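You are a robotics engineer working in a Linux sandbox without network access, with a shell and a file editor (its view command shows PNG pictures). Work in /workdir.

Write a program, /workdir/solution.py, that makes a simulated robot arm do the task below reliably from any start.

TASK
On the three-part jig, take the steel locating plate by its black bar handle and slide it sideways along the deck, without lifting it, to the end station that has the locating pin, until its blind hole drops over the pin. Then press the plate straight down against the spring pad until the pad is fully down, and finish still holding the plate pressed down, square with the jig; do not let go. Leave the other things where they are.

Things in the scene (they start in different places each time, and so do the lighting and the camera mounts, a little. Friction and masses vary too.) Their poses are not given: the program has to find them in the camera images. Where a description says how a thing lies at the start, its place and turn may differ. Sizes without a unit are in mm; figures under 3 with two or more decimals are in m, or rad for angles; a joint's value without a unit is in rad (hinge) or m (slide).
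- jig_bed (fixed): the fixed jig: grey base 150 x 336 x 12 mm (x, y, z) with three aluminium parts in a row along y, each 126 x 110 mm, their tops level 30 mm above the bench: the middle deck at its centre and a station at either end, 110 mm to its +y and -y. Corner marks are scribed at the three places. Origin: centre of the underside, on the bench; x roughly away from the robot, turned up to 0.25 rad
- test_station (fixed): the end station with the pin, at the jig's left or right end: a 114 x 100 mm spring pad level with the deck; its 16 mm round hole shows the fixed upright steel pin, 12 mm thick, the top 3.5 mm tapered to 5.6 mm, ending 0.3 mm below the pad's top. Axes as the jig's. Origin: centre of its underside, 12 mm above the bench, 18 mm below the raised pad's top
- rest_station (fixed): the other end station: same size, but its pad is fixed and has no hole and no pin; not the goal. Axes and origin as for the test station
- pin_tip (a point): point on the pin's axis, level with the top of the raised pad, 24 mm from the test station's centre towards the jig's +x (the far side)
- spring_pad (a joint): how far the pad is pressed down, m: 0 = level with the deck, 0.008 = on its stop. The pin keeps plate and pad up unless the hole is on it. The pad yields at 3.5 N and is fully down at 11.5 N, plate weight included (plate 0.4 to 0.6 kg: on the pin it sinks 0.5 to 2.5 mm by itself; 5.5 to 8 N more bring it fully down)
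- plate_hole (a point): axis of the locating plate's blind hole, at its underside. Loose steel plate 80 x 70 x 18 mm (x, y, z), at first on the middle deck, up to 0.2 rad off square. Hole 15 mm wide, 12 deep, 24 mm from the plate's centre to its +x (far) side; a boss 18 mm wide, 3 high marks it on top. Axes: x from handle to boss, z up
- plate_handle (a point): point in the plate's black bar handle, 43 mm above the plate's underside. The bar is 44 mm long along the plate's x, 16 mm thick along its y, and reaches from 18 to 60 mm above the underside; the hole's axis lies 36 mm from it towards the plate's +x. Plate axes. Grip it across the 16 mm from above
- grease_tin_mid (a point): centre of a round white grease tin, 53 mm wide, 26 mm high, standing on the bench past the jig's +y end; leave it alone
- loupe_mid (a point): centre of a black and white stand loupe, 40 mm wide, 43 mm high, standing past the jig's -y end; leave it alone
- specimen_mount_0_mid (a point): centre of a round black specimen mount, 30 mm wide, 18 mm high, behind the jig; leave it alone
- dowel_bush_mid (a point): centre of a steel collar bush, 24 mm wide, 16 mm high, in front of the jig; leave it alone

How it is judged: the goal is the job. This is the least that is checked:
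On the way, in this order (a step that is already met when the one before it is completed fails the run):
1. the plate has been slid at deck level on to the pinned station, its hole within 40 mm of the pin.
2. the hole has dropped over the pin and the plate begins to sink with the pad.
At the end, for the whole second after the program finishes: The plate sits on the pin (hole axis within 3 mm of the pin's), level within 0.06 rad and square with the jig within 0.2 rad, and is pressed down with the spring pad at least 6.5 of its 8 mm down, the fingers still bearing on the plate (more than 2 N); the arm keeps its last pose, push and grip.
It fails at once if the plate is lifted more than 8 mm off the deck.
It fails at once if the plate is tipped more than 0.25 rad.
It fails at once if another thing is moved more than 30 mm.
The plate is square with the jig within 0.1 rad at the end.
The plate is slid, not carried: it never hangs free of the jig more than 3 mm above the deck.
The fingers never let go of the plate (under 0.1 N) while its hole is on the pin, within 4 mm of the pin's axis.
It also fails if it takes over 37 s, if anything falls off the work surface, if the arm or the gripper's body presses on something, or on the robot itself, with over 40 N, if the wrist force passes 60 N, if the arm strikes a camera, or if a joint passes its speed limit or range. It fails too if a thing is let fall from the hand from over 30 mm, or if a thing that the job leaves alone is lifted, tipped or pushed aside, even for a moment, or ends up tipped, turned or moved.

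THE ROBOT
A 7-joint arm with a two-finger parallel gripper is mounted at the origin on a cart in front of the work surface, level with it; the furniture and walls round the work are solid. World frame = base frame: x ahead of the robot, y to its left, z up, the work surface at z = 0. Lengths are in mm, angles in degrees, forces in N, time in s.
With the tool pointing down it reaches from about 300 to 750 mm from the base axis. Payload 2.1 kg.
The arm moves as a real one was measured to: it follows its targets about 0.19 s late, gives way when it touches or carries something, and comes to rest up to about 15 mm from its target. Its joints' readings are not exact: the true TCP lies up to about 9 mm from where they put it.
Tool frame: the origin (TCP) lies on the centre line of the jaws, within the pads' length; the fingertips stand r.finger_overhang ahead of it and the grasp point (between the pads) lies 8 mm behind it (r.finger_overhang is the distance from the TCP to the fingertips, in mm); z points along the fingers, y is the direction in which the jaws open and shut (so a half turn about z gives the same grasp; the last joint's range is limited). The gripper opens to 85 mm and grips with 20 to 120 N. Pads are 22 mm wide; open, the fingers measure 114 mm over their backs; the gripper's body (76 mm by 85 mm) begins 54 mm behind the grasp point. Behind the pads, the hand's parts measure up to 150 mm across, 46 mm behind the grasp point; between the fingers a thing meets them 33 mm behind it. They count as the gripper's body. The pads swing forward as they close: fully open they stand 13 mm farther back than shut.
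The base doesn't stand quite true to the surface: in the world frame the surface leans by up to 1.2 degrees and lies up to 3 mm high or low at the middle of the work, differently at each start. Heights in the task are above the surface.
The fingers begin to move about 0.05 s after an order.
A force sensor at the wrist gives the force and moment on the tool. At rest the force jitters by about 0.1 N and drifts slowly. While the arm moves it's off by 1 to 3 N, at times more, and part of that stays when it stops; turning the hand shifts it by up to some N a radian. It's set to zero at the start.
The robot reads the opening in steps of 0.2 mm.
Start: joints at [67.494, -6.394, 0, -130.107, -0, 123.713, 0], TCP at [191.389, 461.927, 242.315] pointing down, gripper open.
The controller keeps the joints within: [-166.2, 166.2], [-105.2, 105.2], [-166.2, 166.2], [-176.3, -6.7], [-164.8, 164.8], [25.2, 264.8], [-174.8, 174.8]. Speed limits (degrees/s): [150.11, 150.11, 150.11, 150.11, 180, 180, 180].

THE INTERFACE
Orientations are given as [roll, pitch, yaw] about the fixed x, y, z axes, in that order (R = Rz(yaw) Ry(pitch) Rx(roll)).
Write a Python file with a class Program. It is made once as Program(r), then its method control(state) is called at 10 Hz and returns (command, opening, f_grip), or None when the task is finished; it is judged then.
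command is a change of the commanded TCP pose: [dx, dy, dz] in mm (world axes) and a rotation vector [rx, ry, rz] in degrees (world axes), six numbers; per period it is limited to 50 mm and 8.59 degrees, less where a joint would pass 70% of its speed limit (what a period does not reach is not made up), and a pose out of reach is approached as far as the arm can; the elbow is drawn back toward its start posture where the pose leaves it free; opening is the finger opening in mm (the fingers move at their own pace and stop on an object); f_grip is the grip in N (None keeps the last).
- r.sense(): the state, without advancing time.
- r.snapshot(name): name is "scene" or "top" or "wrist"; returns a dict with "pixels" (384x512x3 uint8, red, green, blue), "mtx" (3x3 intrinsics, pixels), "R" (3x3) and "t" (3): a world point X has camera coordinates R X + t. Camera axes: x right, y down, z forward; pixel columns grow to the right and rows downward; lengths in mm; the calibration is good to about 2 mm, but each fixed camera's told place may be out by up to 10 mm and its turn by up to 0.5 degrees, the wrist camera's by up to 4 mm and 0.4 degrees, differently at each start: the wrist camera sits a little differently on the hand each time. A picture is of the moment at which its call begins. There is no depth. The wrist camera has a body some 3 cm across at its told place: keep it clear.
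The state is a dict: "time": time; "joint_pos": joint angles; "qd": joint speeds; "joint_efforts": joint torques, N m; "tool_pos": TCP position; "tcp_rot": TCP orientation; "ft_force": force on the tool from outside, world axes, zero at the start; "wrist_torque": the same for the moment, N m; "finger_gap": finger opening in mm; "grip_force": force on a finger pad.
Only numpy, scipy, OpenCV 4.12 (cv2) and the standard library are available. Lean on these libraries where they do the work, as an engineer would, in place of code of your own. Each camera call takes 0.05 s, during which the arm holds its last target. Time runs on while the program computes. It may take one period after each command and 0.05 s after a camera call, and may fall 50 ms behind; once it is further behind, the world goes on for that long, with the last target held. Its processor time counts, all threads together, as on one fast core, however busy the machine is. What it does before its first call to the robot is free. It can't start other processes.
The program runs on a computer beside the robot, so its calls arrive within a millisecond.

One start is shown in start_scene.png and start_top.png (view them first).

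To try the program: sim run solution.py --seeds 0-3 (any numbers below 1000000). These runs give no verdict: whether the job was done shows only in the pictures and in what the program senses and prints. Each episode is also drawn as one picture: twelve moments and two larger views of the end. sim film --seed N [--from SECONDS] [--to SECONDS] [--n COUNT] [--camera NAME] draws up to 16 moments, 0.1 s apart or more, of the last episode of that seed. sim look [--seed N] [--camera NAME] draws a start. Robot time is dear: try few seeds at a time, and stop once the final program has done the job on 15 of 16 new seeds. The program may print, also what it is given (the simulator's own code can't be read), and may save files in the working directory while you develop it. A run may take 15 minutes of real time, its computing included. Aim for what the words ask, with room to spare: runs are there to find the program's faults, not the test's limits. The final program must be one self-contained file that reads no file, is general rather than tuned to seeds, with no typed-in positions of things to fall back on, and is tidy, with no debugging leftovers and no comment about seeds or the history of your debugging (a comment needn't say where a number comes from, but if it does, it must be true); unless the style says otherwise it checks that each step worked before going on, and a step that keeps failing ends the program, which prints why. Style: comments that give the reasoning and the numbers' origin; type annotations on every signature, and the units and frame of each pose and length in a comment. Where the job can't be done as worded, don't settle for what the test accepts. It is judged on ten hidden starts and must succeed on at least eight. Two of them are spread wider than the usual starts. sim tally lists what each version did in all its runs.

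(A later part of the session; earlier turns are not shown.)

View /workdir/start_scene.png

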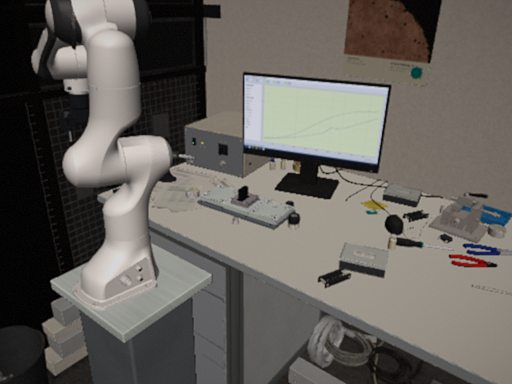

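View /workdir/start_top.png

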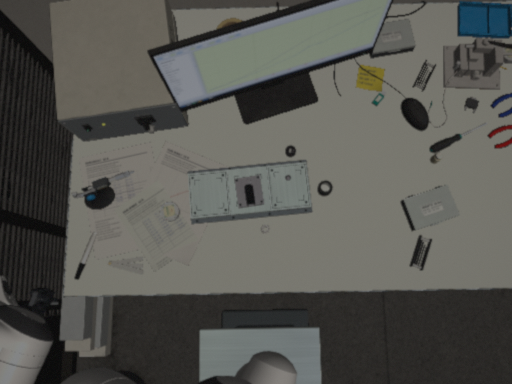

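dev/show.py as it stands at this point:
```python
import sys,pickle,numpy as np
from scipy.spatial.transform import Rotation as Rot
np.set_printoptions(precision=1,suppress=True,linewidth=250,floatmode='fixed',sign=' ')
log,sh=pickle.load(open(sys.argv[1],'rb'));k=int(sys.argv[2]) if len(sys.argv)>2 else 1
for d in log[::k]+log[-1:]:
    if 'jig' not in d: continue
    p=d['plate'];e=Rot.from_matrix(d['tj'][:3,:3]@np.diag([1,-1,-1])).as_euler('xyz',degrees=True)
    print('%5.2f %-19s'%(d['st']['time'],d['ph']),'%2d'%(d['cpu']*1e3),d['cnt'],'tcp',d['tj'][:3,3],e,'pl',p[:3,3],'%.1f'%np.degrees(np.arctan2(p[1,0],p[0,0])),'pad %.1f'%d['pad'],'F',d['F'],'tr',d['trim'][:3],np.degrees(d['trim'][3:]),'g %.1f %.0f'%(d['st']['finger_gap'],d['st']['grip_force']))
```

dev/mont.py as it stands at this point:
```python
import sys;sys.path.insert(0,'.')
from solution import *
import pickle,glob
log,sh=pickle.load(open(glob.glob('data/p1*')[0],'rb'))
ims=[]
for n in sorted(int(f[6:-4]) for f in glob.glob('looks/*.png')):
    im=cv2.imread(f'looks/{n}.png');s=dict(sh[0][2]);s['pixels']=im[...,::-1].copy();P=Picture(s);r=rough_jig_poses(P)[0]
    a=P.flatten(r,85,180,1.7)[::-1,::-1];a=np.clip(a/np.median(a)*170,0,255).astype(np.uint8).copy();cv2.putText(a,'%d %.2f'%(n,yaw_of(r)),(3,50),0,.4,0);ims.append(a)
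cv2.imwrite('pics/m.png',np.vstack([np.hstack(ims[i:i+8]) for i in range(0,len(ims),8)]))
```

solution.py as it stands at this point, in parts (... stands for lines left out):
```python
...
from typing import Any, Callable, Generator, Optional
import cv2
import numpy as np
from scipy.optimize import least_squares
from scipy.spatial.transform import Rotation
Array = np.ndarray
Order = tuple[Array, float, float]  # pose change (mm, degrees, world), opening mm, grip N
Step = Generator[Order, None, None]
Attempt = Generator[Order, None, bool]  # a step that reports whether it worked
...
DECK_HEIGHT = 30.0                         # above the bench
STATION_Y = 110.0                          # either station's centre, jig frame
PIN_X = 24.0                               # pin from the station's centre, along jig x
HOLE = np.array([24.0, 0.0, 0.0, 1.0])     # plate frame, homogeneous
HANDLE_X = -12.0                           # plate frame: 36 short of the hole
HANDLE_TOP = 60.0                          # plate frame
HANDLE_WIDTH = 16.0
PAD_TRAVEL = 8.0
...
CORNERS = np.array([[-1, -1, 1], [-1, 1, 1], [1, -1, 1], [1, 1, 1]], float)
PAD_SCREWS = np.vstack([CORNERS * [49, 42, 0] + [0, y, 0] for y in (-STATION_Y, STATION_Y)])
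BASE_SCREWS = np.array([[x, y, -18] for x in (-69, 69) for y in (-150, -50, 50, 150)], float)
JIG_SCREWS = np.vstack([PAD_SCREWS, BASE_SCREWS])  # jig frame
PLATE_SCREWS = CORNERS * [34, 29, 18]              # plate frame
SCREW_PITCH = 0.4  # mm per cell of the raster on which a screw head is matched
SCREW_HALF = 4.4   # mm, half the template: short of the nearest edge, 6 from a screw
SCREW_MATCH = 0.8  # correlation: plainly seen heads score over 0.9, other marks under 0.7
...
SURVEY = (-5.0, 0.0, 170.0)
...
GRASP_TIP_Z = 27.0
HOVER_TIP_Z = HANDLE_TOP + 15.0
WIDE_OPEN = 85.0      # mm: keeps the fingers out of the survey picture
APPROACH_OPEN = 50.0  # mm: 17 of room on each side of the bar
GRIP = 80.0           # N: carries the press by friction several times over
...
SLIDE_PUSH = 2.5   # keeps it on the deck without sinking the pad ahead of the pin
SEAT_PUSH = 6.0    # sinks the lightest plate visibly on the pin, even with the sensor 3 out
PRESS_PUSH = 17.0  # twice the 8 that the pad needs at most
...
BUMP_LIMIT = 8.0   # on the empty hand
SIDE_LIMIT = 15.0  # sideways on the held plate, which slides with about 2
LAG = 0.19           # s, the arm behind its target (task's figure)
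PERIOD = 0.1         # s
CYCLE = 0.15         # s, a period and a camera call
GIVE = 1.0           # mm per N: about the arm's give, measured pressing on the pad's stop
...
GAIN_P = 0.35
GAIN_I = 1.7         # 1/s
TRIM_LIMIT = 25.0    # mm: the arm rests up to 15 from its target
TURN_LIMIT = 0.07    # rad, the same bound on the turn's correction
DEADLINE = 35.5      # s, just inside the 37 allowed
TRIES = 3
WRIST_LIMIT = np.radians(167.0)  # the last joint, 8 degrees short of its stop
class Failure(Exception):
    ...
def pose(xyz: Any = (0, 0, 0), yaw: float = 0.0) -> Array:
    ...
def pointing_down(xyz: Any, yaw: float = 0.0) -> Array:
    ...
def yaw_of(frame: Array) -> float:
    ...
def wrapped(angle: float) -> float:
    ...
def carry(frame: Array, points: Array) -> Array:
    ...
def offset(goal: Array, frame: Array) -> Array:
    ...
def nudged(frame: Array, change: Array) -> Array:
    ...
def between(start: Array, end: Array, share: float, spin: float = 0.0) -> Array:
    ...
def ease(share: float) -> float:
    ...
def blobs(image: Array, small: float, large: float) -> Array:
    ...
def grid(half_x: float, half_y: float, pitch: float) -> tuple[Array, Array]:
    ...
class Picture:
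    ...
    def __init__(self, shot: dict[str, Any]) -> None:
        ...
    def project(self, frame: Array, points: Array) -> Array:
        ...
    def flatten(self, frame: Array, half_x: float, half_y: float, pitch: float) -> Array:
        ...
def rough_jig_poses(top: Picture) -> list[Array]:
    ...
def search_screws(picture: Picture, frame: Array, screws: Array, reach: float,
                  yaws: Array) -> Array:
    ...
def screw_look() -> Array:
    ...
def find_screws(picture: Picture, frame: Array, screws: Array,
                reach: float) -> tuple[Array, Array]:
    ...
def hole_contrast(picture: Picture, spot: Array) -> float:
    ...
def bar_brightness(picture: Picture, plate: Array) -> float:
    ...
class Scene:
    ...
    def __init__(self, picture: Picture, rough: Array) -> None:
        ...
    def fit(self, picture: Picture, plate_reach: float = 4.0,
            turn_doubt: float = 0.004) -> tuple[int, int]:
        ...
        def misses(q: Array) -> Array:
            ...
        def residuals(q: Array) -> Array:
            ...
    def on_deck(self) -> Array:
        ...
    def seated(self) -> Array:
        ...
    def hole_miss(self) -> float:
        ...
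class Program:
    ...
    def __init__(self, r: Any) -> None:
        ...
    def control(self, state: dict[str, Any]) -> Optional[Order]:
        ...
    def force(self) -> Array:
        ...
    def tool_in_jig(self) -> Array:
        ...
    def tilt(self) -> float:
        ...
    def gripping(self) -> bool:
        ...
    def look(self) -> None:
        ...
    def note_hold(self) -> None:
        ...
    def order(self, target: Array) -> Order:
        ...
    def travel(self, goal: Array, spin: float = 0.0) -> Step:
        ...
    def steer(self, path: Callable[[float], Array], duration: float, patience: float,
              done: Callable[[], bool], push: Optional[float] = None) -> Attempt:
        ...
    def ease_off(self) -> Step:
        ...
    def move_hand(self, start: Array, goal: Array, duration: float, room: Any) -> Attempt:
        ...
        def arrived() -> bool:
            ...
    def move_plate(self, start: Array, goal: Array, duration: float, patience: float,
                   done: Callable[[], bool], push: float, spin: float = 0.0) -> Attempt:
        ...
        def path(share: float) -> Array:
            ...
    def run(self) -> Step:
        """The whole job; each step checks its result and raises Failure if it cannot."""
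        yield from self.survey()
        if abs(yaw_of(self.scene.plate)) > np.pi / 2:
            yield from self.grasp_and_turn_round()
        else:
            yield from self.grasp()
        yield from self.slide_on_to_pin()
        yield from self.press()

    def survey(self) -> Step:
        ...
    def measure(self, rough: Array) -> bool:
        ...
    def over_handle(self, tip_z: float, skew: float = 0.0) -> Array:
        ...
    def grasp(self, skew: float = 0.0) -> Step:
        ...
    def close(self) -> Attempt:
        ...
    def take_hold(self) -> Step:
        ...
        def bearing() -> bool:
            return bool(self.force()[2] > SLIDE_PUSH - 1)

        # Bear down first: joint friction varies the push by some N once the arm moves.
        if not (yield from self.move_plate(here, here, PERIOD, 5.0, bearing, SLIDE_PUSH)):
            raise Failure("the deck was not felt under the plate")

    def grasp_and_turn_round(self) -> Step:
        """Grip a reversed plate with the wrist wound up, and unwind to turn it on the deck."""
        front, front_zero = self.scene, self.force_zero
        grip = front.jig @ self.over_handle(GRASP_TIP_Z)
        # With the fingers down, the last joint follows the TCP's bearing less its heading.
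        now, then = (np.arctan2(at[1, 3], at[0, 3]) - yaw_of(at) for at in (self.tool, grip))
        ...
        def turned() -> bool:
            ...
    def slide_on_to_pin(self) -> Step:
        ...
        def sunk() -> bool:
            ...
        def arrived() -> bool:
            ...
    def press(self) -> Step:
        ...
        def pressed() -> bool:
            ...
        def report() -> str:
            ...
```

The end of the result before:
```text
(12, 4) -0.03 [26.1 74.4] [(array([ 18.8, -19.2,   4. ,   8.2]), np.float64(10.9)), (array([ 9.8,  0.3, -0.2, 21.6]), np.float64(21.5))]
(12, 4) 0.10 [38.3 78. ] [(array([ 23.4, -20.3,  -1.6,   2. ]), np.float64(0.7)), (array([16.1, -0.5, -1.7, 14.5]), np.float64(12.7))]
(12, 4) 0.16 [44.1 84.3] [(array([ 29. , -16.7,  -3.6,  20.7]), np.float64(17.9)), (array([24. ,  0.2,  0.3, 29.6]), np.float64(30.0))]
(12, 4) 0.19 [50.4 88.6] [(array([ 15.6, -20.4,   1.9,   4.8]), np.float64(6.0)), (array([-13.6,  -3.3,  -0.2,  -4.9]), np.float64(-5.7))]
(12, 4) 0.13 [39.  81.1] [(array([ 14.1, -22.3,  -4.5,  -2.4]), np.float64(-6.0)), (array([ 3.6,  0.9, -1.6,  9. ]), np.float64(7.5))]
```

```bash
cd /workdir; cat solution.py dev/wrap.py > dev/t.py; sed -i "s/'g %.1f %.0f'%(d\['st'\]\['finger_gap'\],d\['st'\]\['grip_force'\])/'g %.1f q7 %.0f'%(d['st']['finger_gap'],d['st']['joint_pos'][6])/" dev/show.py; sim run dev/t.py --seeds 109;  python3 dev/show.py $(ls -t data/run_* | head -1) 2 | sed 's/grasp_and_turn_round/gt/'
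```

```text
seed 109: ran (27.95 s)
  peaks (forces smoothed over 0.04 s; joint_speed as a share of its limit): {'wrist_N': 16.68, 'joint_speed': 0.4}
  printed:
    Done: pad 7.8 mm down with 16 N, hole 1.5 mm off the pin, -0.001 rad off square, hand 0.000 rad off upright, plate at most 0.3 mm off the deck
    data/run_215759046.pkl
seed 109 drawn, picture: /workdir/pics/film_25_109.png
1 run
 3.10 gt:607  1 (12, 4) tcp [ -8.8 -19.0 167.9] [ 0.8  1.2  0.4] pl [-3.5 -0.5 -0.2] 177.6 pad -0.0 F [ 0.3 -0.4  0.2] tr [ 0.0  0.0  0.0] [ 0.0  0.0  0.0] g 85.1 q7 5
 3.30 gt:607  1 (12, 4) tcp [ -8.7 -18.9 168.2] [ 0.8  1.1  0.9] pl [-3.5 -0.5 -0.2] 177.6 pad -0.0 F [ 0.2 -0.2  0.0] tr [ 0.0  0.0  0.0] [ 0.0  0.0  0.0] g 85.1 q7 5
 3.50 gt:607  0 (12, 4) tcp [ -8.8 -18.3 168.3] [ 0.9  1.1  4.0] pl [-3.5 -0.5 -0.2] 177.6 pad -0.0 F [ 0.0 -0.1  0.3] tr [ 0.0  0.0  0.0] [ 0.0  0.0  0.0] g 85.1 q7 2
 3.70 gt:607  0 (12, 4) tcp [ -8.5 -17.9 168.6] [ 1.0  0.9  9.8] pl [-3.5 -0.5 -0.2] 177.6 pad -0.0 F [ 0.4 -0.3  0.4] tr [ 0.0  0.0  0.0] [ 0.0  0.0  0.0] g 85.1 q7 -4
 3.90 gt:607  0 (12, 4) tcp [ -7.5 -17.1 169.1] [  1.2   0.7  17.9] pl [-3.5 -0.5 -0.2] 177.6 pad -0.0 F [-0.2 -0.3  0.2] tr [ 0.0  0.0  0.0] [ 0.0  0.0  0.0] g 85.1 q7 -13
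 4.10 gt:607  0 (12, 4) tcp [ -6.2 -16.0 169.6] [  1.4   0.4  28.0] pl [-3.5 -0.5 -0.2] 177.6 pad -0.0 F [-0.1 -1.0  0.1] tr [ 0.0  0.0  0.0] [ 0.0  0.0  0.0] g 85.1 q7 -23
 4.30 gt:607  1 (12, 4) tcp [ -4.7 -14.8 170.2] [ 1.4 -0.0 39.7] pl [-3.5 -0.5 -0.2] 177.6 pad -0.0 F [ 0.6 -1.6  0.4] tr [ 0.0  0.0  0.0] [ 0.0  0.0  0.0] g 85.1 q7 -35
 4.50 gt:607  1 (12, 4) tcp [ -2.9 -13.4 170.8] [ 1.3 -0.4 52.7] pl [-3.5 -0.5 -0.2] 177.6 pad -0.0 F [-2.0  0.4 -0.5] tr [ 0.0  0.0  0.0] [ 0.0  0.0  0.0] g 85.1 q7 -47
 4.70 gt:607  0 (12, 4) tcp [ -1.0 -11.9 171.3] [ 1.0 -0.6 66.5] pl [-3.5 -0.5 -0.2] 177.6 pad -0.0 F [-0.8  0.1 -0.6] tr [ 0.0  0.0  0.0] [ 0.0  0.0  0.0] g 85.1 q7 -61
 4.90 gt:607  0 (12, 4) tcp [  0.7 -10.1 171.9] [ 0.7 -0.8 80.9] pl [-3.5 -0.5 -0.2] 177.6 pad -0.0 F [ 0.2  0.2 -0.4] tr [ 0.0  0.0  0.0] [ 0.0  0.0  0.0] g 85.1 q7 -75
 5.10 gt:607  1 (12, 4) tcp [  1.9  -8.1 172.6] [ 0.5 -0.9 95.3] pl [-3.5 -0.5 -0.2] 177.6 pad -0.0 F [ 0.5 -0.8  0.4] tr [ 0.0  0.0  0.0] [ 0.0  0.0  0.0] g 85.1 q7 -89
 5.30 gt:607  0 (12, 4) tcp [  2.7  -6.1 173.5] [  0.3  -0.9 109.6] pl [-3.5 -0.5 -0.2] 177.6 pad -0.0 F [ 0.1 -1.6 -0.7] tr [ 0.0  0.0  0.0] [ 0.0  0.0  0.0] g 85.1 q7 -103
 5.50 gt:607  0 (12, 4) tcp [  3.5  -4.0 174.4] [  0.1  -0.9 123.2] pl [-3.5 -0.5 -0.2] 177.6 pad -0.0 F [ 0.4 -0.8 -0.1] tr [ 0.0  0.0  0.0] [ 0.0  0.0  0.0] g 85.1 q7 -117
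 5.70 gt:607  0 (12, 4) tcp [  4.0  -2.2 175.1] [ -0.2  -0.8 136.0] pl [-3.5 -0.5 -0.2] 177.6 pad -0.0 F [-0.2 -1.2 -0.8] tr [ 0.0  0.0  0.0] [ 0.0  0.0  0.0] g 85.1 q7 -129
 5.90 gt:607  0 (12, 4) tcp [  4.4  -0.7 175.7] [ -0.3  -0.6 147.4] pl [-3.5 -0.5 -0.2] 177.6 pad -0.0 F [ 0.6 -1.4 -0.4] tr [ 0.0  0.0  0.0] [ 0.0  0.0  0.0] g 85.1 q7 -141
 6.10 gt:607  0 (12, 4) tcp [   4.7    0.4  176.1] [ -0.4  -0.5 157.1] pl [-3.5 -0.5 -0.2] 177.6 pad -0.0 F [ 0.2 -1.4 -0.4] tr [ 0.0  0.0  0.0] [ 0.0  0.0  0.0] g 85.1 q7 -150
 6.30 gt:607  0 (12, 4) tcp [   4.9    1.1  176.4] [ -0.5  -0.4 164.8] pl [-3.5 -0.5 -0.2] 177.6 pad -0.0 F [-0.5 -0.7 -0.0] tr [ 0.0  0.0  0.0] [ 0.0  0.0  0.0] g 85.1 q7 -158
 6.50 gt:607  0 (12, 4) tcp [   5.0    1.5  176.6] [ -0.5  -0.3 170.1] pl [-3.5 -0.5 -0.2] 177.6 pad -0.0 F [-0.3  0.2  0.3] tr [ 0.0  0.0  0.0] [ 0.0  0.0  0.0] g 85.1 q7 -163
 6.70 gt:607  0 (12, 4) tcp [   5.1    1.7  176.7] [ -0.5  -0.3 172.7] pl [-3.5 -0.5 -0.2] 177.6 pad -0.0 F [ 0.3 -0.7  0.2] tr [ 0.0  0.0  0.0] [ 0.0  0.0  0.0] g 85.1 q7 -166
 6.90 gt:607  0 (12, 4) tcp [   5.1    1.7  176.7] [ -0.5  -0.3 173.3] pl [-3.5 -0.5 -0.2] 177.6 pad -0.0 F [ 0.3 -0.7  0.1] tr [ 0.0  0.0  0.0] [ 0.0  0.0  0.0] g 85.1 q7 -166
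 7.10 gt:611 104 (12, 4) tcp [   1.9    9.7  176.7] [ -0.9  -0.8 173.4] pl [-3.6 -0.5 -0.2] 177.7 pad -0.0 F [ 0.0  0.0  0.0] tr [-0.0 -0.0 -0.0] [ 0.0 -0.0  0.0] g 85.1 q7 -166
 7.45 gt:611 18 (12, 4) tcp [   1.8    9.7  175.8] [ -0.9  -0.9 173.4] pl [-3.5 -0.5  0.2] 177.7 pad -0.3 F [-0.1  0.0  0.2] tr [ 0.1 -0.1 -0.3] [ 0.0 -0.0 -0.0] g 58.6 q7 -166
 7.75 gt:611 21 (12, 4) tcp [ -0.4   8.1 163.8] [ -0.5  -1.6 173.3] pl [-3.6 -0.5 -0.3] 177.7 pad -0.1 F [-0.6  0.1 -0.5] tr [ 1.5 -0.4 -1.2] [ 0.1 -0.5  0.1] g 50.1 q7 -166
 8.05 gt:611 18 (11, 4) tcp [   3.0    5.8  142.3] [ -0.3  -1.0 173.3] pl [-3.6 -0.5 -0.1] 177.6 pad -0.1 F [-1.0 -0.5 -0.6] tr [ 2.5 -0.7 -1.7] [ 0.1 -0.8  0.4] g 50.1 q7 -167
 8.35 gt:611 26 (11, 4) tcp [   5.3    2.4  119.2] [ -0.1  -0.6 173.8] pl [-3.6 -0.5 -0.1] 177.6 pad -0.2 F [ 0.8  0.4 -0.7] tr [ 2.9 -0.6 -1.6] [ 0.2 -1.0  0.5] g 50.1 q7 -167
 8.65 gt:611 28 (10, 4) tcp [ 7.0 -1.2 99.7] [  0.2  -0.3 174.1] pl [-3.5 -0.5  0.1] 177.7 pad -0.2 F [ 0.2 -0.4 -0.1] tr [ 3.3  0.1 -1.7] [ 0.4 -1.1  0.5] g 50.1 q7 -168
 8.95 gt:611 17 (10, 4) tcp [ 8.1 -1.8 86.5] [  0.3  -0.1 174.4] pl [-3.6 -0.5 -0.1] 177.7 pad -0.1 F [-0.0  0.3  0.4] tr [ 3.4  0.7 -1.3] [ 0.5 -1.2  0.5] g 50.1 q7 -168
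 9.25 gt:611 19 (10, 4) tcp [ 8.6 -1.0 84.1] [  0.2  -0.1 174.4] pl [-3.6 -0.6 -0.2] 177.7 pad -0.1 F [ 0.0  0.1  0.1] tr [ 3.4  0.9 -0.4] [ 0.6 -1.3  0.5] g 50.1 q7 -168
 9.55 gt:611 29 (10, 4) tcp [ 8.9 -1.2 84.2] [  0.1  -0.1 174.4] pl [-3.6 -0.5  0.0] 177.7 pad -0.1 F [ 0.1  0.2 -0.1] tr [ 3.2  0.9  0.4] [ 0.7 -1.3  0.5] g 50.1 q7 -168
 9.85 gt:611 18 (10, 4) tcp [ 8.5 -1.2 82.8] [ -0.0   0.1 174.3] pl [-3.5 -0.5 -0.0] 177.7 pad -0.1 F [-0.3  0.1  0.2] tr [ 3.0  1.0 -0.2] [ 0.7 -1.3  0.5] g 50.1 q7 -169
10.15 gt:611 28 (10, 4) tcp [ 7.7 -1.3 74.0] [   0.0    0.1  174.4] pl [-3.6 -0.5 -0.1] 177.7 pad -0.1 F [-0.1 -0.0  0.5] tr [ 3.3  1.1 -1.3] [ 0.7 -1.3  0.4] g 50.1 q7 -169
10.45 gt:611 26 (10, 4) tcp [ 8.2 -1.1 61.4] [  0.0  -0.0 174.3] pl [-3.6 -0.5 -0.1] 177.7 pad -0.1 F [ 0.3 -0.1 -0.4] tr [ 3.6  1.1 -1.4] [ 0.7 -1.3  0.4] g 50.1 q7 -169
10.75 gt:611 17 (9, 4) tcp [ 8.6 -1.1 51.1] [   0.0    0.0  174.3] pl [-3.6 -0.5 -0.1] 177.7 pad -0.0 F [-0.3  0.0  0.2] tr [ 3.5  1.1 -1.2] [ 0.7 -1.3  0.4] g 50.1 q7 -169
11.05 gt:611 23 (7, 4) tcp [ 8.6 -1.1 43.0] [ -0.0  -0.0 174.3] pl [-3.6 -0.5 -0.0] 177.7 pad -0.1 F [ 0.2  0.3 -0.1] tr [ 3.4  1.2 -1.3] [ 0.7 -1.3  0.4] g 50.1 q7 -169
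11.35 gt:611 23 (7, 4) tcp [ 8.5 -0.9 37.7] [ -0.0  -0.1 174.3] pl [-3.6 -0.6 -0.0] 177.7 pad -0.1 F [ 0.0  0.3 -0.3] tr [ 3.4  1.1 -1.2] [ 0.7 -1.3  0.4] g 50.1 q7 -169
11.65 gt:611  1 (7, 4) tcp [ 8.7 -0.7 37.0] [ -0.1  -0.0 174.4] pl [-3.6 -0.5  0.0] 177.7 pad -0.2 F [ 0.0  0.0  0.0] tr [ 3.3  1.1 -0.9] [ 0.7 -1.3  0.4] g 50.1 q7 -169
11.85 gt:611  0 (7, 4) tcp [ 8.7 -0.6 36.9] [ -0.1  -0.0 174.3] pl [-3.6 -0.5  0.0] 177.7 pad -0.2 F [ 0.0  0.1 -0.1] tr [ 3.3  1.1 -0.9] [ 0.7 -1.3  0.4] g 29.2 q7 -169
12.05 gt:611  1 (7, 4) tcp [ 8.9 -0.0 37.0] [ -0.2   0.0 174.4] pl [-3.6 -0.5  0.0] 177.7 pad -0.2 F [-0.2  0.0  0.3] tr [ 3.3  1.1 -0.9] [ 0.7 -1.3  0.4] g 18.2 q7 -169
12.25 gt:611  0 (7, 4) tcp [  9.1   0.1  37.1] [ -0.2   0.0 174.4] pl [-3.6 -0.5  0.0] 177.7 pad -0.2 F [-1.0  0.2  3.0] tr [ 3.3  1.1 -0.9] [ 0.7 -1.3  0.4] g 14.9 q7 -169
12.55 gt:611 17 (7, 2) tcp [  9.1   0.1  37.2] [ -0.2   0.0 174.3] pl [-3.7 -2.6 -0.0] 174.4 pad -0.1 F [-1.0 -0.3  4.1] tr [ 3.3  1.1 -0.3] [ 0.6 -1.3  0.4] g 14.9 q7 -169
12.85 gt:621 24 (7, 2) tcp [  9.1   0.1  37.2] [ -0.3   0.0 174.3] pl [-3.7 -2.6  0.0] 174.4 pad -0.2 F [-1.1 -0.9  4.1] tr [ 3.3  1.1  0.4] [ 0.5 -1.2  0.4] g 14.9 q7 -169
13.15 gt:621 19 (7, 2) tcp [  9.1   0.1  37.2] [ -0.3   0.0 174.3] pl [-3.7 -2.6 -0.0] 174.4 pad -0.1 F [-1.0 -0.7  4.2] tr [ 3.3  1.1  1.4] [ 0.3 -1.2  0.4] g 14.9 q7 -169
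13.45 gt:621 18 (7, 2) tcp [  9.3   0.1  37.1] [ -0.3   0.1 172.2] pl [-3.6 -2.1 -0.0] 172.3 pad -0.0 F [-0.1 -0.8  2.5] tr [ 3.2  0.9  1.5] [ 0.2 -1.2 -0.1] g 14.9 q7 -167
13.75 gt:621 27 (5, 2) tcp [  9.8   0.1  37.2] [ -0.3  -0.0 166.0] pl [-3.3 -0.8 -0.1] 166.0 pad -0.0 F [ 0.7 -0.7  2.1] tr [ 3.1  0.1  1.3] [ 0.1 -1.1 -0.6] g 14.9 q7 -160
14.05 gt:621 26 (8, 2) tcp [10.6 -2.7 37.1] [ -0.3   0.0 157.0] pl [-2.4 -1.6 -0.1] 157.1 pad -0.0 F [-0.6  0.5  2.5] tr [ 2.7 -0.6  1.3] [-0.1 -1.1 -1.0] g 14.9 q7 -152
14.35 gt:621 27 (8, 2) tcp [11.7 -7.0 37.1] [ -0.2   0.1 146.1] pl [-0.8 -3.4 -0.1] 146.2 pad -0.1 F [-1.3 -0.5  1.9] tr [ 1.8 -0.2  1.1] [-0.1 -1.0 -1.3] g 14.9 q7 -141
14.65 gt:621 24 (6, 2) tcp [12.5 -9.6 37.1] [ -0.1   0.2 133.6] pl [ 1.0 -3.3 -0.1] 133.6 pad -0.1 F [-1.6  0.2  4.0] tr [ 0.0  0.5  1.6] [-0.1 -0.9 -1.7] g 14.9 q7 -129
14.95 gt:621 26 (5, 2) tcp [  9.9 -11.5  37.1] [  0.2  -0.0 119.4] pl [ 0.1 -2.6 -0.2] 119.4 pad 0.0 F [-1.0  0.9  4.0] tr [-1.6  1.1  2.2] [-0.0 -0.9 -2.0] g 14.9 q7 -115
15.25 gt:621 31 (3, 2) tcp [  5.3 -12.4  36.9] [  0.6  -0.1 104.7] pl [-1.9 -1.3 -0.4] 104.5 pad 0.2 F [-1.5  0.2  2.7] tr [-2.1  1.1  2.5] [-0.0 -1.2 -2.2] g 14.9 q7 -100
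15.55 gt:621 26 (2, 2) tcp [  1.2 -16.0  37.7] [-0.1  0.3 88.8] pl [-2.6 -3.6  0.6] 88.8 pad -0.0 F [-1.1 -0.8  2.8] tr [-1.8  1.7  2.6] [ 0.1 -1.2 -2.2] g 14.9 q7 -85
15.85 gt:621 21 (5, 2) tcp [ -2.3 -17.3  37.1] [-0.9 -0.0 73.5] pl [-2.6 -4.3 -0.1] 73.8 pad 0.7 F [-1.7 -0.4  2.7] tr [-0.9  3.3  2.7] [ 0.2 -0.4 -2.6] g 14.9 q7 -70
16.15 gt:621 23 (5, 2) tcp [ -4.9 -12.0  37.5] [  0.2   0.4  58.5] pl [-2.0  0.7  0.2] 58.4 pad 0.0 F [-0.5  0.6 -0.9] tr [-0.3  3.1  0.9] [ 0.3 -0.5 -2.8] g 14.9 q7 -55
16.45 gt:621 27 (7, 2) tcp [-5.2 -9.7 37.2] [-0.0  0.1 43.9] pl [ 0.8  1.8 -0.1] 44.0 pad 0.0 F [-0.7  1.9  1.0] tr [-0.9  1.8 -0.1] [ 0.4 -0.7 -2.7] g 14.9 q7 -40
16.75 gt:621 30 (8, 2) tcp [ -5.3 -12.5  37.1] [-0.2 -0.1 30.7] pl [ 3.2 -2.9 -0.2] 30.7 pad -0.0 F [ 0.2 -0.0  4.1] tr [-2.6  2.6  0.7] [ 0.4 -0.6 -2.6] g 14.9 q7 -27
17.05 gt:621 36 (7, 2) tcp [ -8.7 -10.3  37.1] [-0.1  0.0 19.3] pl [ 1.6 -2.5 -0.0] 19.4 pad -0.1 F [ 0.3 -0.7  2.2] tr [-3.8  4.0  0.4] [ 0.5 -0.6 -2.4] g 14.9 q7 -16
17.35 gt:621 24 (6, 2) tcp [-11.2  -6.3  37.1] [-0.1 -0.0 10.2] pl [ 0.2 -0.3 -0.0] 10.3 pad -0.0 F [-0.4 -0.2  3.3] tr [-4.2  4.2  0.7] [ 0.5 -0.6 -2.2] g 14.9 q7 -6
17.65 gt:621 20 (7, 2) tcp [-12.2  -5.9  37.2] [-0.1 -0.1  3.6] pl [-0.2 -1.1  0.0] 3.7 pad -0.1 F [ 0.0  0.0  3.3] tr [-4.1  4.5  1.0] [ 0.6 -0.5 -2.0] g 14.9 q7 1
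17.95 gt:621 25 (7, 2) tcp [-12.4  -5.9  37.2] [-0.1 -0.1 -0.1] pl [-0.2 -1.9  0.1] -0.0 pad -0.2 F [ 0.3 -1.0  3.2] tr [-3.9  5.4  1.3] [ 0.7 -0.5 -1.7] g 14.9 q7 4
18.25 slide_on_to_pin:647 26 (7, 2) tcp [-12.7  -3.9  37.1] [-0.1 -0.1 -0.8] pl [-0.4 -0.2  0.0] -0.7 pad -0.1 F [ 0.5 -1.5  3.3] tr [-3.8  5.4  1.7] [ 0.7 -0.4 -1.5] g 14.9 q7 5
18.55 slide_on_to_pin:647 17 (8, 2) tcp [-12.8  -2.7  37.1] [-0.0 -0.1 -1.0] pl [-0.4  1.0  0.0] -1.0 pad 0.0 F [ 1.3 -0.0  2.1] tr [-3.8  4.1  1.8] [ 0.8 -0.3 -1.5] g 14.9 q7 6
18.85 slide_on_to_pin:647 16 (8, 2) tcp [-12.7  -2.8  37.2] [ 0.1 -0.1 -1.2] pl [-0.4  0.9  0.0] -1.2 pad -0.0 F [ 1.2 -0.8  2.6] tr [-3.8  3.5  1.7] [ 0.8 -0.3 -1.2] g 14.9 q7 6
19.15 slide_on_to_pin:647 24 (7, 2) tcp [-12.9  -0.9  37.2] [ 0.2 -0.1 -1.1] pl [-0.6  2.8  0.1] -1.1 pad -0.0 F [ 0.2 -2.0  3.2] tr [-3.6  4.1  2.1] [ 0.7 -0.2 -0.9] g 14.9 q7 6
19.45 slide_on_to_pin:647 22 (8, 2) tcp [-13.8   6.9  37.3] [ 0.3 -0.1 -0.8] pl [-1.4 10.7  0.1] -0.9 pad -0.1 F [ 0.2 -1.6  3.7] tr [-3.1  4.0  2.5] [ 0.5 -0.1 -0.7] g 14.9 q7 6
19.75 slide_on_to_pin:647 18 (7, 2) tcp [-14.6  14.3  37.3] [ 0.5 -0.1 -0.7] pl [-2.3 18.2  0.2] -0.9 pad -0.0 F [-0.2 -1.1  2.7] tr [-2.2  3.2  2.8] [ 0.3 -0.0 -0.6] g 14.9 q7 7
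20.05 slide_on_to_pin:647 22 (7, 2) tcp [-15.7  21.8  37.4] [ 0.5 -0.1 -0.6] pl [-3.4 25.7  0.3] -0.7 pad -0.1 F [ 0.4 -0.8  0.3] tr [-0.8  2.7  2.0] [ 0.1  0.1 -0.4] g 14.9 q7 8
20.35 slide_on_to_pin:647 27 (7, 2) tcp [-16.8  30.1  37.4] [ 0.4 -0.1 -0.4] pl [-4.5 34.0  0.2] -0.5 pad -0.1 F [-0.1 -0.7  0.1] tr [ 1.3  2.4  0.7] [-0.1  0.1 -0.4] g 14.9 q7 9
20.65 slide_on_to_pin:647 24 (7, 2) tcp [-14.5  38.3  37.3] [ 0.3 -0.3 -0.4] pl [-2.2 42.2  0.1] -0.5 pad -0.1 F [-0.1 -1.0  1.3] tr [ 2.8  2.7  0.1] [-0.3  0.3 -0.3] g 14.9 q7 11
20.95 slide_on_to_pin:647 30 (7, 2) tcp [-12.0  47.7  37.3] [ 0.2 -0.4 -0.3] pl [  0.3  51.6   0.1] -0.4 pad -0.0 F [ 0.2 -0.8  1.2] tr [ 2.8  3.6 -0.5] [-0.4  0.5 -0.3] g 14.9 q7 12
21.25 slide_on_to_pin:647 12 (7, 2) tcp [-11.9  58.7  37.3] [ 0.1 -0.2 -0.3] pl [  0.4  62.6   0.1] -0.3 pad -0.2 F [ 0.1 -1.7  1.8] tr [ 2.6  4.2 -0.9] [-0.4  0.6 -0.2] g 14.9 q7 13
21.55 slide_on_to_pin:647 15 (7, 2) tcp [-12.0  68.8  37.2] [ 0.1 -0.2 -0.2] pl [  0.3  72.6   0.1] -0.3 pad -0.2 F [ 0.1 -1.2  1.2] tr [ 2.4  4.3 -1.5] [-0.5  0.7 -0.2] g 14.9 q7 15
21.85 slide_on_to_pin:647 25 (6, 2) tcp [-11.8  77.5  37.2] [ 0.1 -0.1 -0.2] pl [  0.5  81.3   0.0] -0.2 pad -0.1 F [ 0.0 -1.2  1.9] tr [ 2.2  4.6 -1.8] [-0.5  0.7 -0.2] g 14.9 q7 16
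22.15 slide_on_to_pin:647 28 (6, 2) tcp [-11.7  86.2  37.2] [ 0.1 -0.1 -0.1] pl [  0.5  90.1   0.0] -0.2 pad -0.2 F [ 0.4 -1.0  2.0] tr [ 1.9  4.7 -2.1] [-0.5  0.8 -0.2] g 14.9 q7 17
22.45 slide_on_to_pin:647 23 (6, 2) tcp [-11.9  93.7  36.7] [ 0.1 -0.1 -0.1] pl [ 0.4 97.6 -0.5] -0.2 pad 0.3 F [ 0.2 -1.6  2.5] tr [ 1.7  4.6 -2.8] [-0.6  0.8 -0.2] g 14.9 q7 18
22.75 slide_on_to_pin:647 26 (4, 2) tcp [-11.7  98.8  36.8] [ 0.2 -0.2 -0.0] pl [  0.7 102.7  -0.5] -0.1 pad 0.3 F [ 0.4 -1.1  2.1] tr [ 1.3  4.9 -2.9] [-0.6  0.9 -0.1] g 14.9 q7 18
23.05 slide_on_to_pin:647 35 (4, 2) tcp [-12.4 103.6  35.1] [ 0.0  0.0  0.1] pl [ -0.1 107.6  -2.1] 0.1 pad 1.9 F [-0.1 -1.1  1.0] tr [ 1.2  4.9 -3.8] [-0.7  0.9 -0.1] g 14.9 q7 19
23.35 slide_on_to_pin:647 29 (4, 2) tcp [-12.0 106.4  34.9] [-0.0 -0.0  0.0] pl [  0.3 110.4  -2.3] -0.0 pad 2.2 F [ 0.1 -1.0  1.7] tr [ 1.1  4.5 -4.2] [-0.7  0.9 -0.1] g 14.9 q7 20
23.65 slide_on_to_pin:649 26 (4, 2) tcp [-12.0 106.5  34.8] [-0.1  0.0  0.0] pl [  0.3 110.4  -2.4] -0.0 pad 2.3 F [ 0.1 -1.0  1.8] tr [ 0.9  4.3 -5.4] [-0.7  0.9 -0.1] g 14.9 q7 20
23.95 slide_on_to_pin:649 20 (4, 2) tcp [-12.0 106.5  34.2] [ 0.0  0.1  0.0] pl [  0.3 110.4  -3.0] -0.0 pad 2.9 F [ 0.4 -0.7  2.5] tr [ 0.8  4.0 -7.4] [-0.7  0.9 -0.1] g 14.9 q7 20
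24.25 press:672           25 (4, 2) tcp [-12.0 106.5  33.6] [-0.0  0.1 -0.0] pl [  0.3 110.4  -3.6] -0.0 pad 3.5 F [ 0.2 -1.0  3.0] tr [  0.7   3.8 -10.4] [-0.7  0.8 -0.1] g 14.9 q7 20
24.55 press:672           32 (4, 2) tcp [-12.0 106.5  32.3] [-0.1  0.2 -0.0] pl [  0.4 110.4  -4.8] -0.0 pad 4.7 F [ 0.3 -0.7  4.4] tr [  0.5   3.5 -13.5] [-0.6  0.8 -0.1] g 14.9 q7 20
24.85 press:672           32 (4, 2) tcp [-12.0 106.5  31.6] [-0.1  0.3  0.0] pl [  0.4 110.5  -5.6] 0.0 pad 5.4 F [ 0.6 -0.8  5.0] tr [  0.3   3.2 -16.5] [-0.6  0.6 -0.1] g 14.9 q7 20
25.15 press:672           21 (4, 2) tcp [-12.0 106.5  30.3] [-0.1  0.3 -0.0] pl [  0.4 110.5  -6.9] -0.0 pad 6.8 F [-0.4 -0.8  6.3] tr [  0.2   2.9 -19.6] [-0.6  0.5 -0.1] g 14.9 q7 20
25.45 press:672           18 (4, 2) tcp [-12.0 106.5  29.3] [-0.1  0.2 -0.1] pl [  0.4 110.4  -7.9] -0.0 pad 7.8 F [-1.9 -1.5  9.9] tr [ -0.0   2.6 -22.6] [-0.5  0.4 -0.1] g 14.9 q7 20
25.75 press:672           24 (4, 2) tcp [-11.7 106.6  29.2] [-0.1  0.2 -0.1] pl [  0.6 110.6  -8.0] -0.0 pad 7.9 F [-2.3 -0.8 10.6] tr [ -0.3   2.3 -25.7] [-0.5  0.3 -0.1] g 14.9 q7 20
26.05 press:672           24 (4, 2) tcp [-11.2 106.8  29.1] [-0.0  0.1 -0.1] pl [  1.1 110.7  -8.1] -0.1 pad 7.8 F [-2.7 -1.1 12.6] tr [ -0.8   1.9 -28.2] [-0.5  0.2 -0.0] g 14.9 q7 20
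26.35 press:672           25 (4, 2) tcp [-11.0 106.9  29.2] [-0.0 -0.0 -0.0] pl [  1.3 110.8  -8.0] -0.0 pad 7.9 F [-3.1 -1.3 14.5] tr [ -1.4   1.6 -29.8] [-0.5  0.2 -0.0] g 14.9 q7 20
26.65 end                  0 (4, 2) tcp [-11.0 106.9  29.2] [-0.0 -0.0 -0.0] pl [  1.3 110.8  -8.0] -0.1 pad 7.8 F [-3.2 -1.3 15.6] tr [ -1.8   1.4 -30.2] [-0.5  0.2  0.0] g 14.9 q7 20
26.65 end                  0 (4, 2) tcp [-11.0 106.9  29.2] [-0.0 -0.0 -0.0] pl [  1.3 110.8  -8.0] -0.1 pad 7.8 F [-3.2 -1.3 15.6] tr [ -1.8   1.4 -30.2] [-0.5  0.2  0.0] g 14.9 q7 20
```

View /workdir/pics/film_25_109.png

```bash
cd /workdir; python3 dev/show.py $(ls -t data/run_* | head -1) 1 | sed 's/grasp_and_turn_round/gt/' | awk '$1>14.6 && $1<16.9'; cat > dev/rev.py <<'E'
import sys;sys.path.insert(0,'.')
from solution import *
import pickle,glob
log,sh=pickle.load(open(glob.glob('data/p1*')[0],'rb'))
for n in (13,24,213,249,254,273,275):
    im=cv2.imread(f'looks/{n}.png');s=dict(sh[0][2]);s['pixels']=im[...,::-1].copy();P=Picture(s);r=rough_jig_poses(P)[0];print(n,r[:2,3],yaw_of(r))
E
python3 dev/rev.py
```

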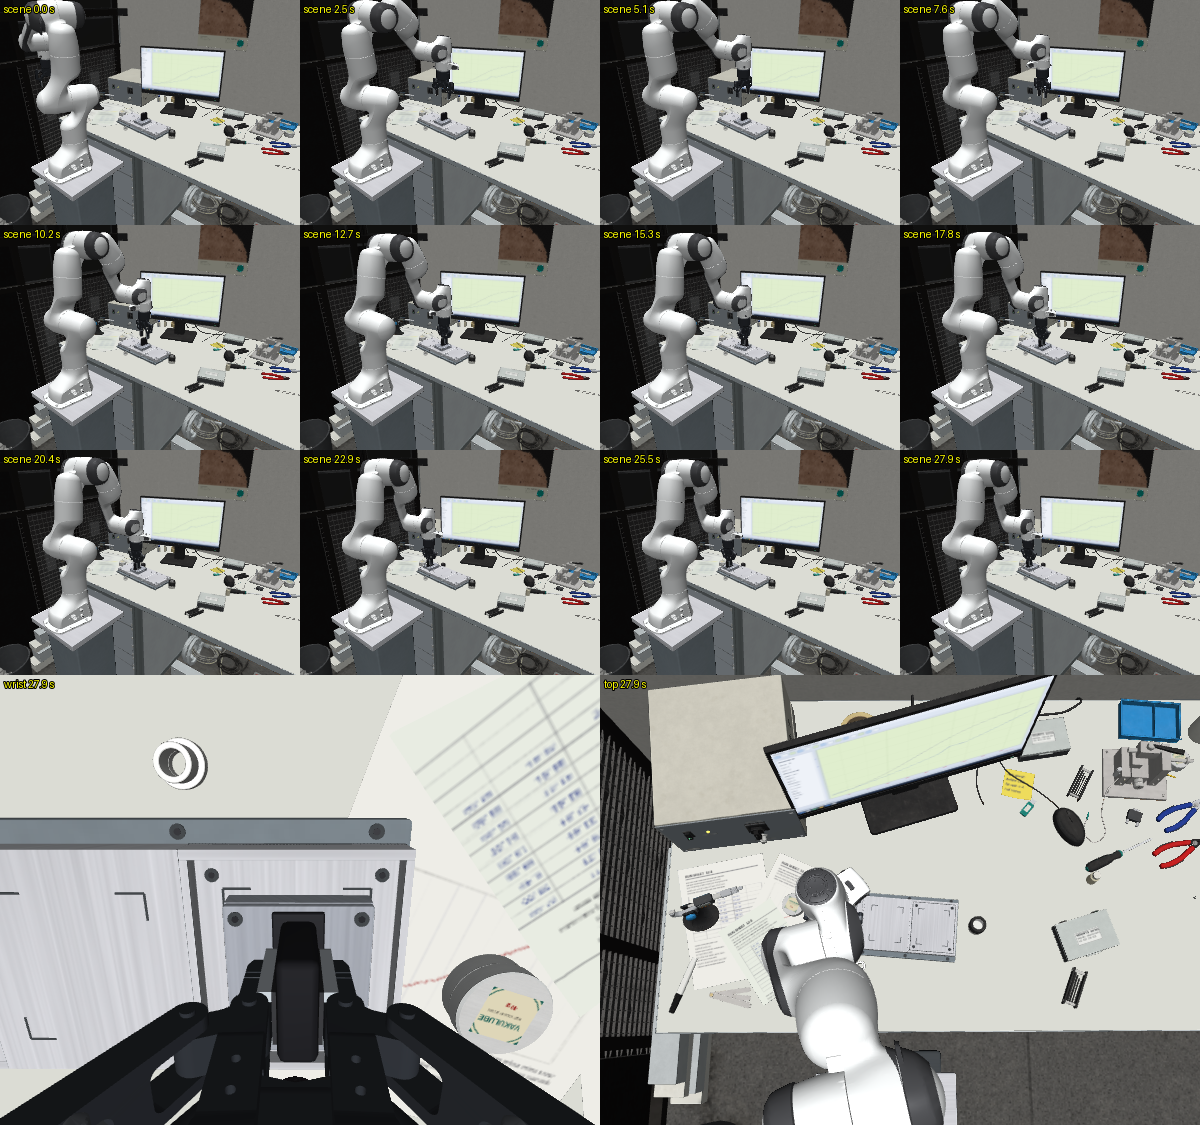

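```text
14.65 gt:621 24 (6, 2) tcp [12.5 -9.6 37.1] [ -0.1   0.2 133.6] pl [ 1.0 -3.3 -0.1] 133.6 pad -0.1 F [-1.6  0.2  4.0] tr [ 0.0  0.5  1.6] [-0.1 -0.9 -1.7] g 14.9 q7 -129
14.80 gt:621 28 (5, 2) tcp [ 11.8 -10.6  37.2] [ -0.1   0.2 126.6] pl [ 1.1 -3.0  0.0] 126.7 pad 0.1 F [-2.3  0.5  3.9] tr [-0.9  0.9  1.9] [-0.0 -0.9 -1.8] g 14.9 q7 -122
14.95 gt:621 26 (5, 2) tcp [  9.9 -11.5  37.1] [  0.2  -0.0 119.4] pl [ 0.1 -2.6 -0.2] 119.4 pad 0.0 F [-1.0  0.9  4.0] tr [-1.6  1.1  2.2] [-0.0 -0.9 -2.0] g 14.9 q7 -115
15.10 gt:621 24 (5, 2) tcp [  7.5 -12.0  37.0] [  0.4  -0.2 112.1] pl [-1.1 -1.9 -0.3] 112.0 pad 0.1 F [-0.5  0.5  3.5] tr [-2.0  1.2  2.5] [-0.0 -1.0 -2.1] g 14.9 q7 -108
15.25 gt:621 31 (3, 2) tcp [  5.3 -12.4  36.9] [  0.6  -0.1 104.7] pl [-1.9 -1.3 -0.4] 104.5 pad 0.2 F [-1.5  0.2  2.7] tr [-2.1  1.1  2.5] [-0.0 -1.2 -2.2] g 14.9 q7 -100
15.40 gt:621 25 (2, 2) tcp [  3.5 -13.7  37.3] [  0.1   0.2  96.7] pl [-2.1 -1.9  0.2] 96.6 pad 0.3 F [-0.8  0.4  2.4] tr [-2.1  1.2  2.5] [ 0.0 -1.2 -2.2] g 14.9 q7 -92
15.55 gt:621 26 (2, 2) tcp [  1.2 -16.0  37.7] [-0.1  0.3 88.8] pl [-2.6 -3.6  0.6] 88.8 pad -0.0 F [-1.1 -0.8  2.8] tr [-1.8  1.7  2.6] [ 0.1 -1.2 -2.2] g 14.9 q7 -85
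15.70 gt:621 29 (3, 2) tcp [ -2.5 -17.5  36.6] [-2.4 -0.3 80.8] pl [-4.1 -4.7 -0.7] 81.7 pad -0.0 F [-1.3  0.1  3.0] tr [-1.2  2.5  2.7] [ 0.1 -0.6 -2.4] g 14.9 q7 -77
15.85 gt:621 21 (5, 2) tcp [ -2.3 -17.3  37.1] [-0.9 -0.0 73.5] pl [-2.6 -4.3 -0.1] 73.8 pad 0.7 F [-1.7 -0.4  2.7] tr [-0.9  3.3  2.7] [ 0.2 -0.4 -2.6] g 14.9 q7 -70
16.00 gt:621 28 (5, 2) tcp [ -4.4 -15.1  37.4] [-0.0  0.2 66.1] pl [-3.1 -2.2  0.2] 66.2 pad 0.0 F [-1.2  0.6 -1.1] tr [-0.5  3.6  1.8] [ 0.3 -0.4 -2.7] g 14.9 q7 -62
16.15 gt:621 23 (5, 2) tcp [ -4.9 -12.0  37.5] [  0.2   0.4  58.5] pl [-2.0  0.7  0.2] 58.4 pad 0.0 F [-0.5  0.6 -0.9] tr [-0.3  3.1  0.9] [ 0.3 -0.5 -2.8] g 14.9 q7 -55
16.30 gt:621 29 (6, 2) tcp [ -5.5 -10.1  37.4] [  0.2   0.4  50.9] pl [-1.0  2.0  0.2] 50.9 pad -0.1 F [-0.3  1.9 -0.2] tr [-0.4  2.4  0.2] [ 0.3 -0.6 -2.7] g 14.9 q7 -47
16.45 gt:621 27 (7, 2) tcp [-5.2 -9.7 37.2] [-0.0  0.1 43.9] pl [ 0.8  1.8 -0.1] 44.0 pad 0.0 F [-0.7  1.9  1.0] tr [-0.9  1.8 -0.1] [ 0.4 -0.7 -2.7] g 14.9 q7 -40
16.60 gt:621 33 (7, 2) tcp [ -4.8 -11.1  37.1] [-0.2 -0.1 37.2] pl [ 2.5 -0.5 -0.2] 37.2 pad -0.1 F [-0.3  1.1  4.3] tr [-1.7  1.9  0.3] [ 0.4 -0.6 -2.7] g 14.9 q7 -34
16.75 gt:621 30 (8, 2) tcp [ -5.3 -12.5  37.1] [-0.2 -0.1 30.7] pl [ 3.2 -2.9 -0.2] 30.7 pad -0.0 F [ 0.2 -0.0  4.1] tr [-2.6  2.6  0.7] [ 0.4 -0.6 -2.6] g 14.9 q7 -27
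13 [543.  54.] -0.12000000000000015
24 [549. -45.] -2.220446049250313e-16
213 [528.  33.] -0.08000000000000018
249 [507.  39.] -0.2400000000000001
254 [486.  33.] -0.20000000000000012
273 [456. -48.] 0.1599999999999997
275 [474.  87.] -0.2800000000000001
```

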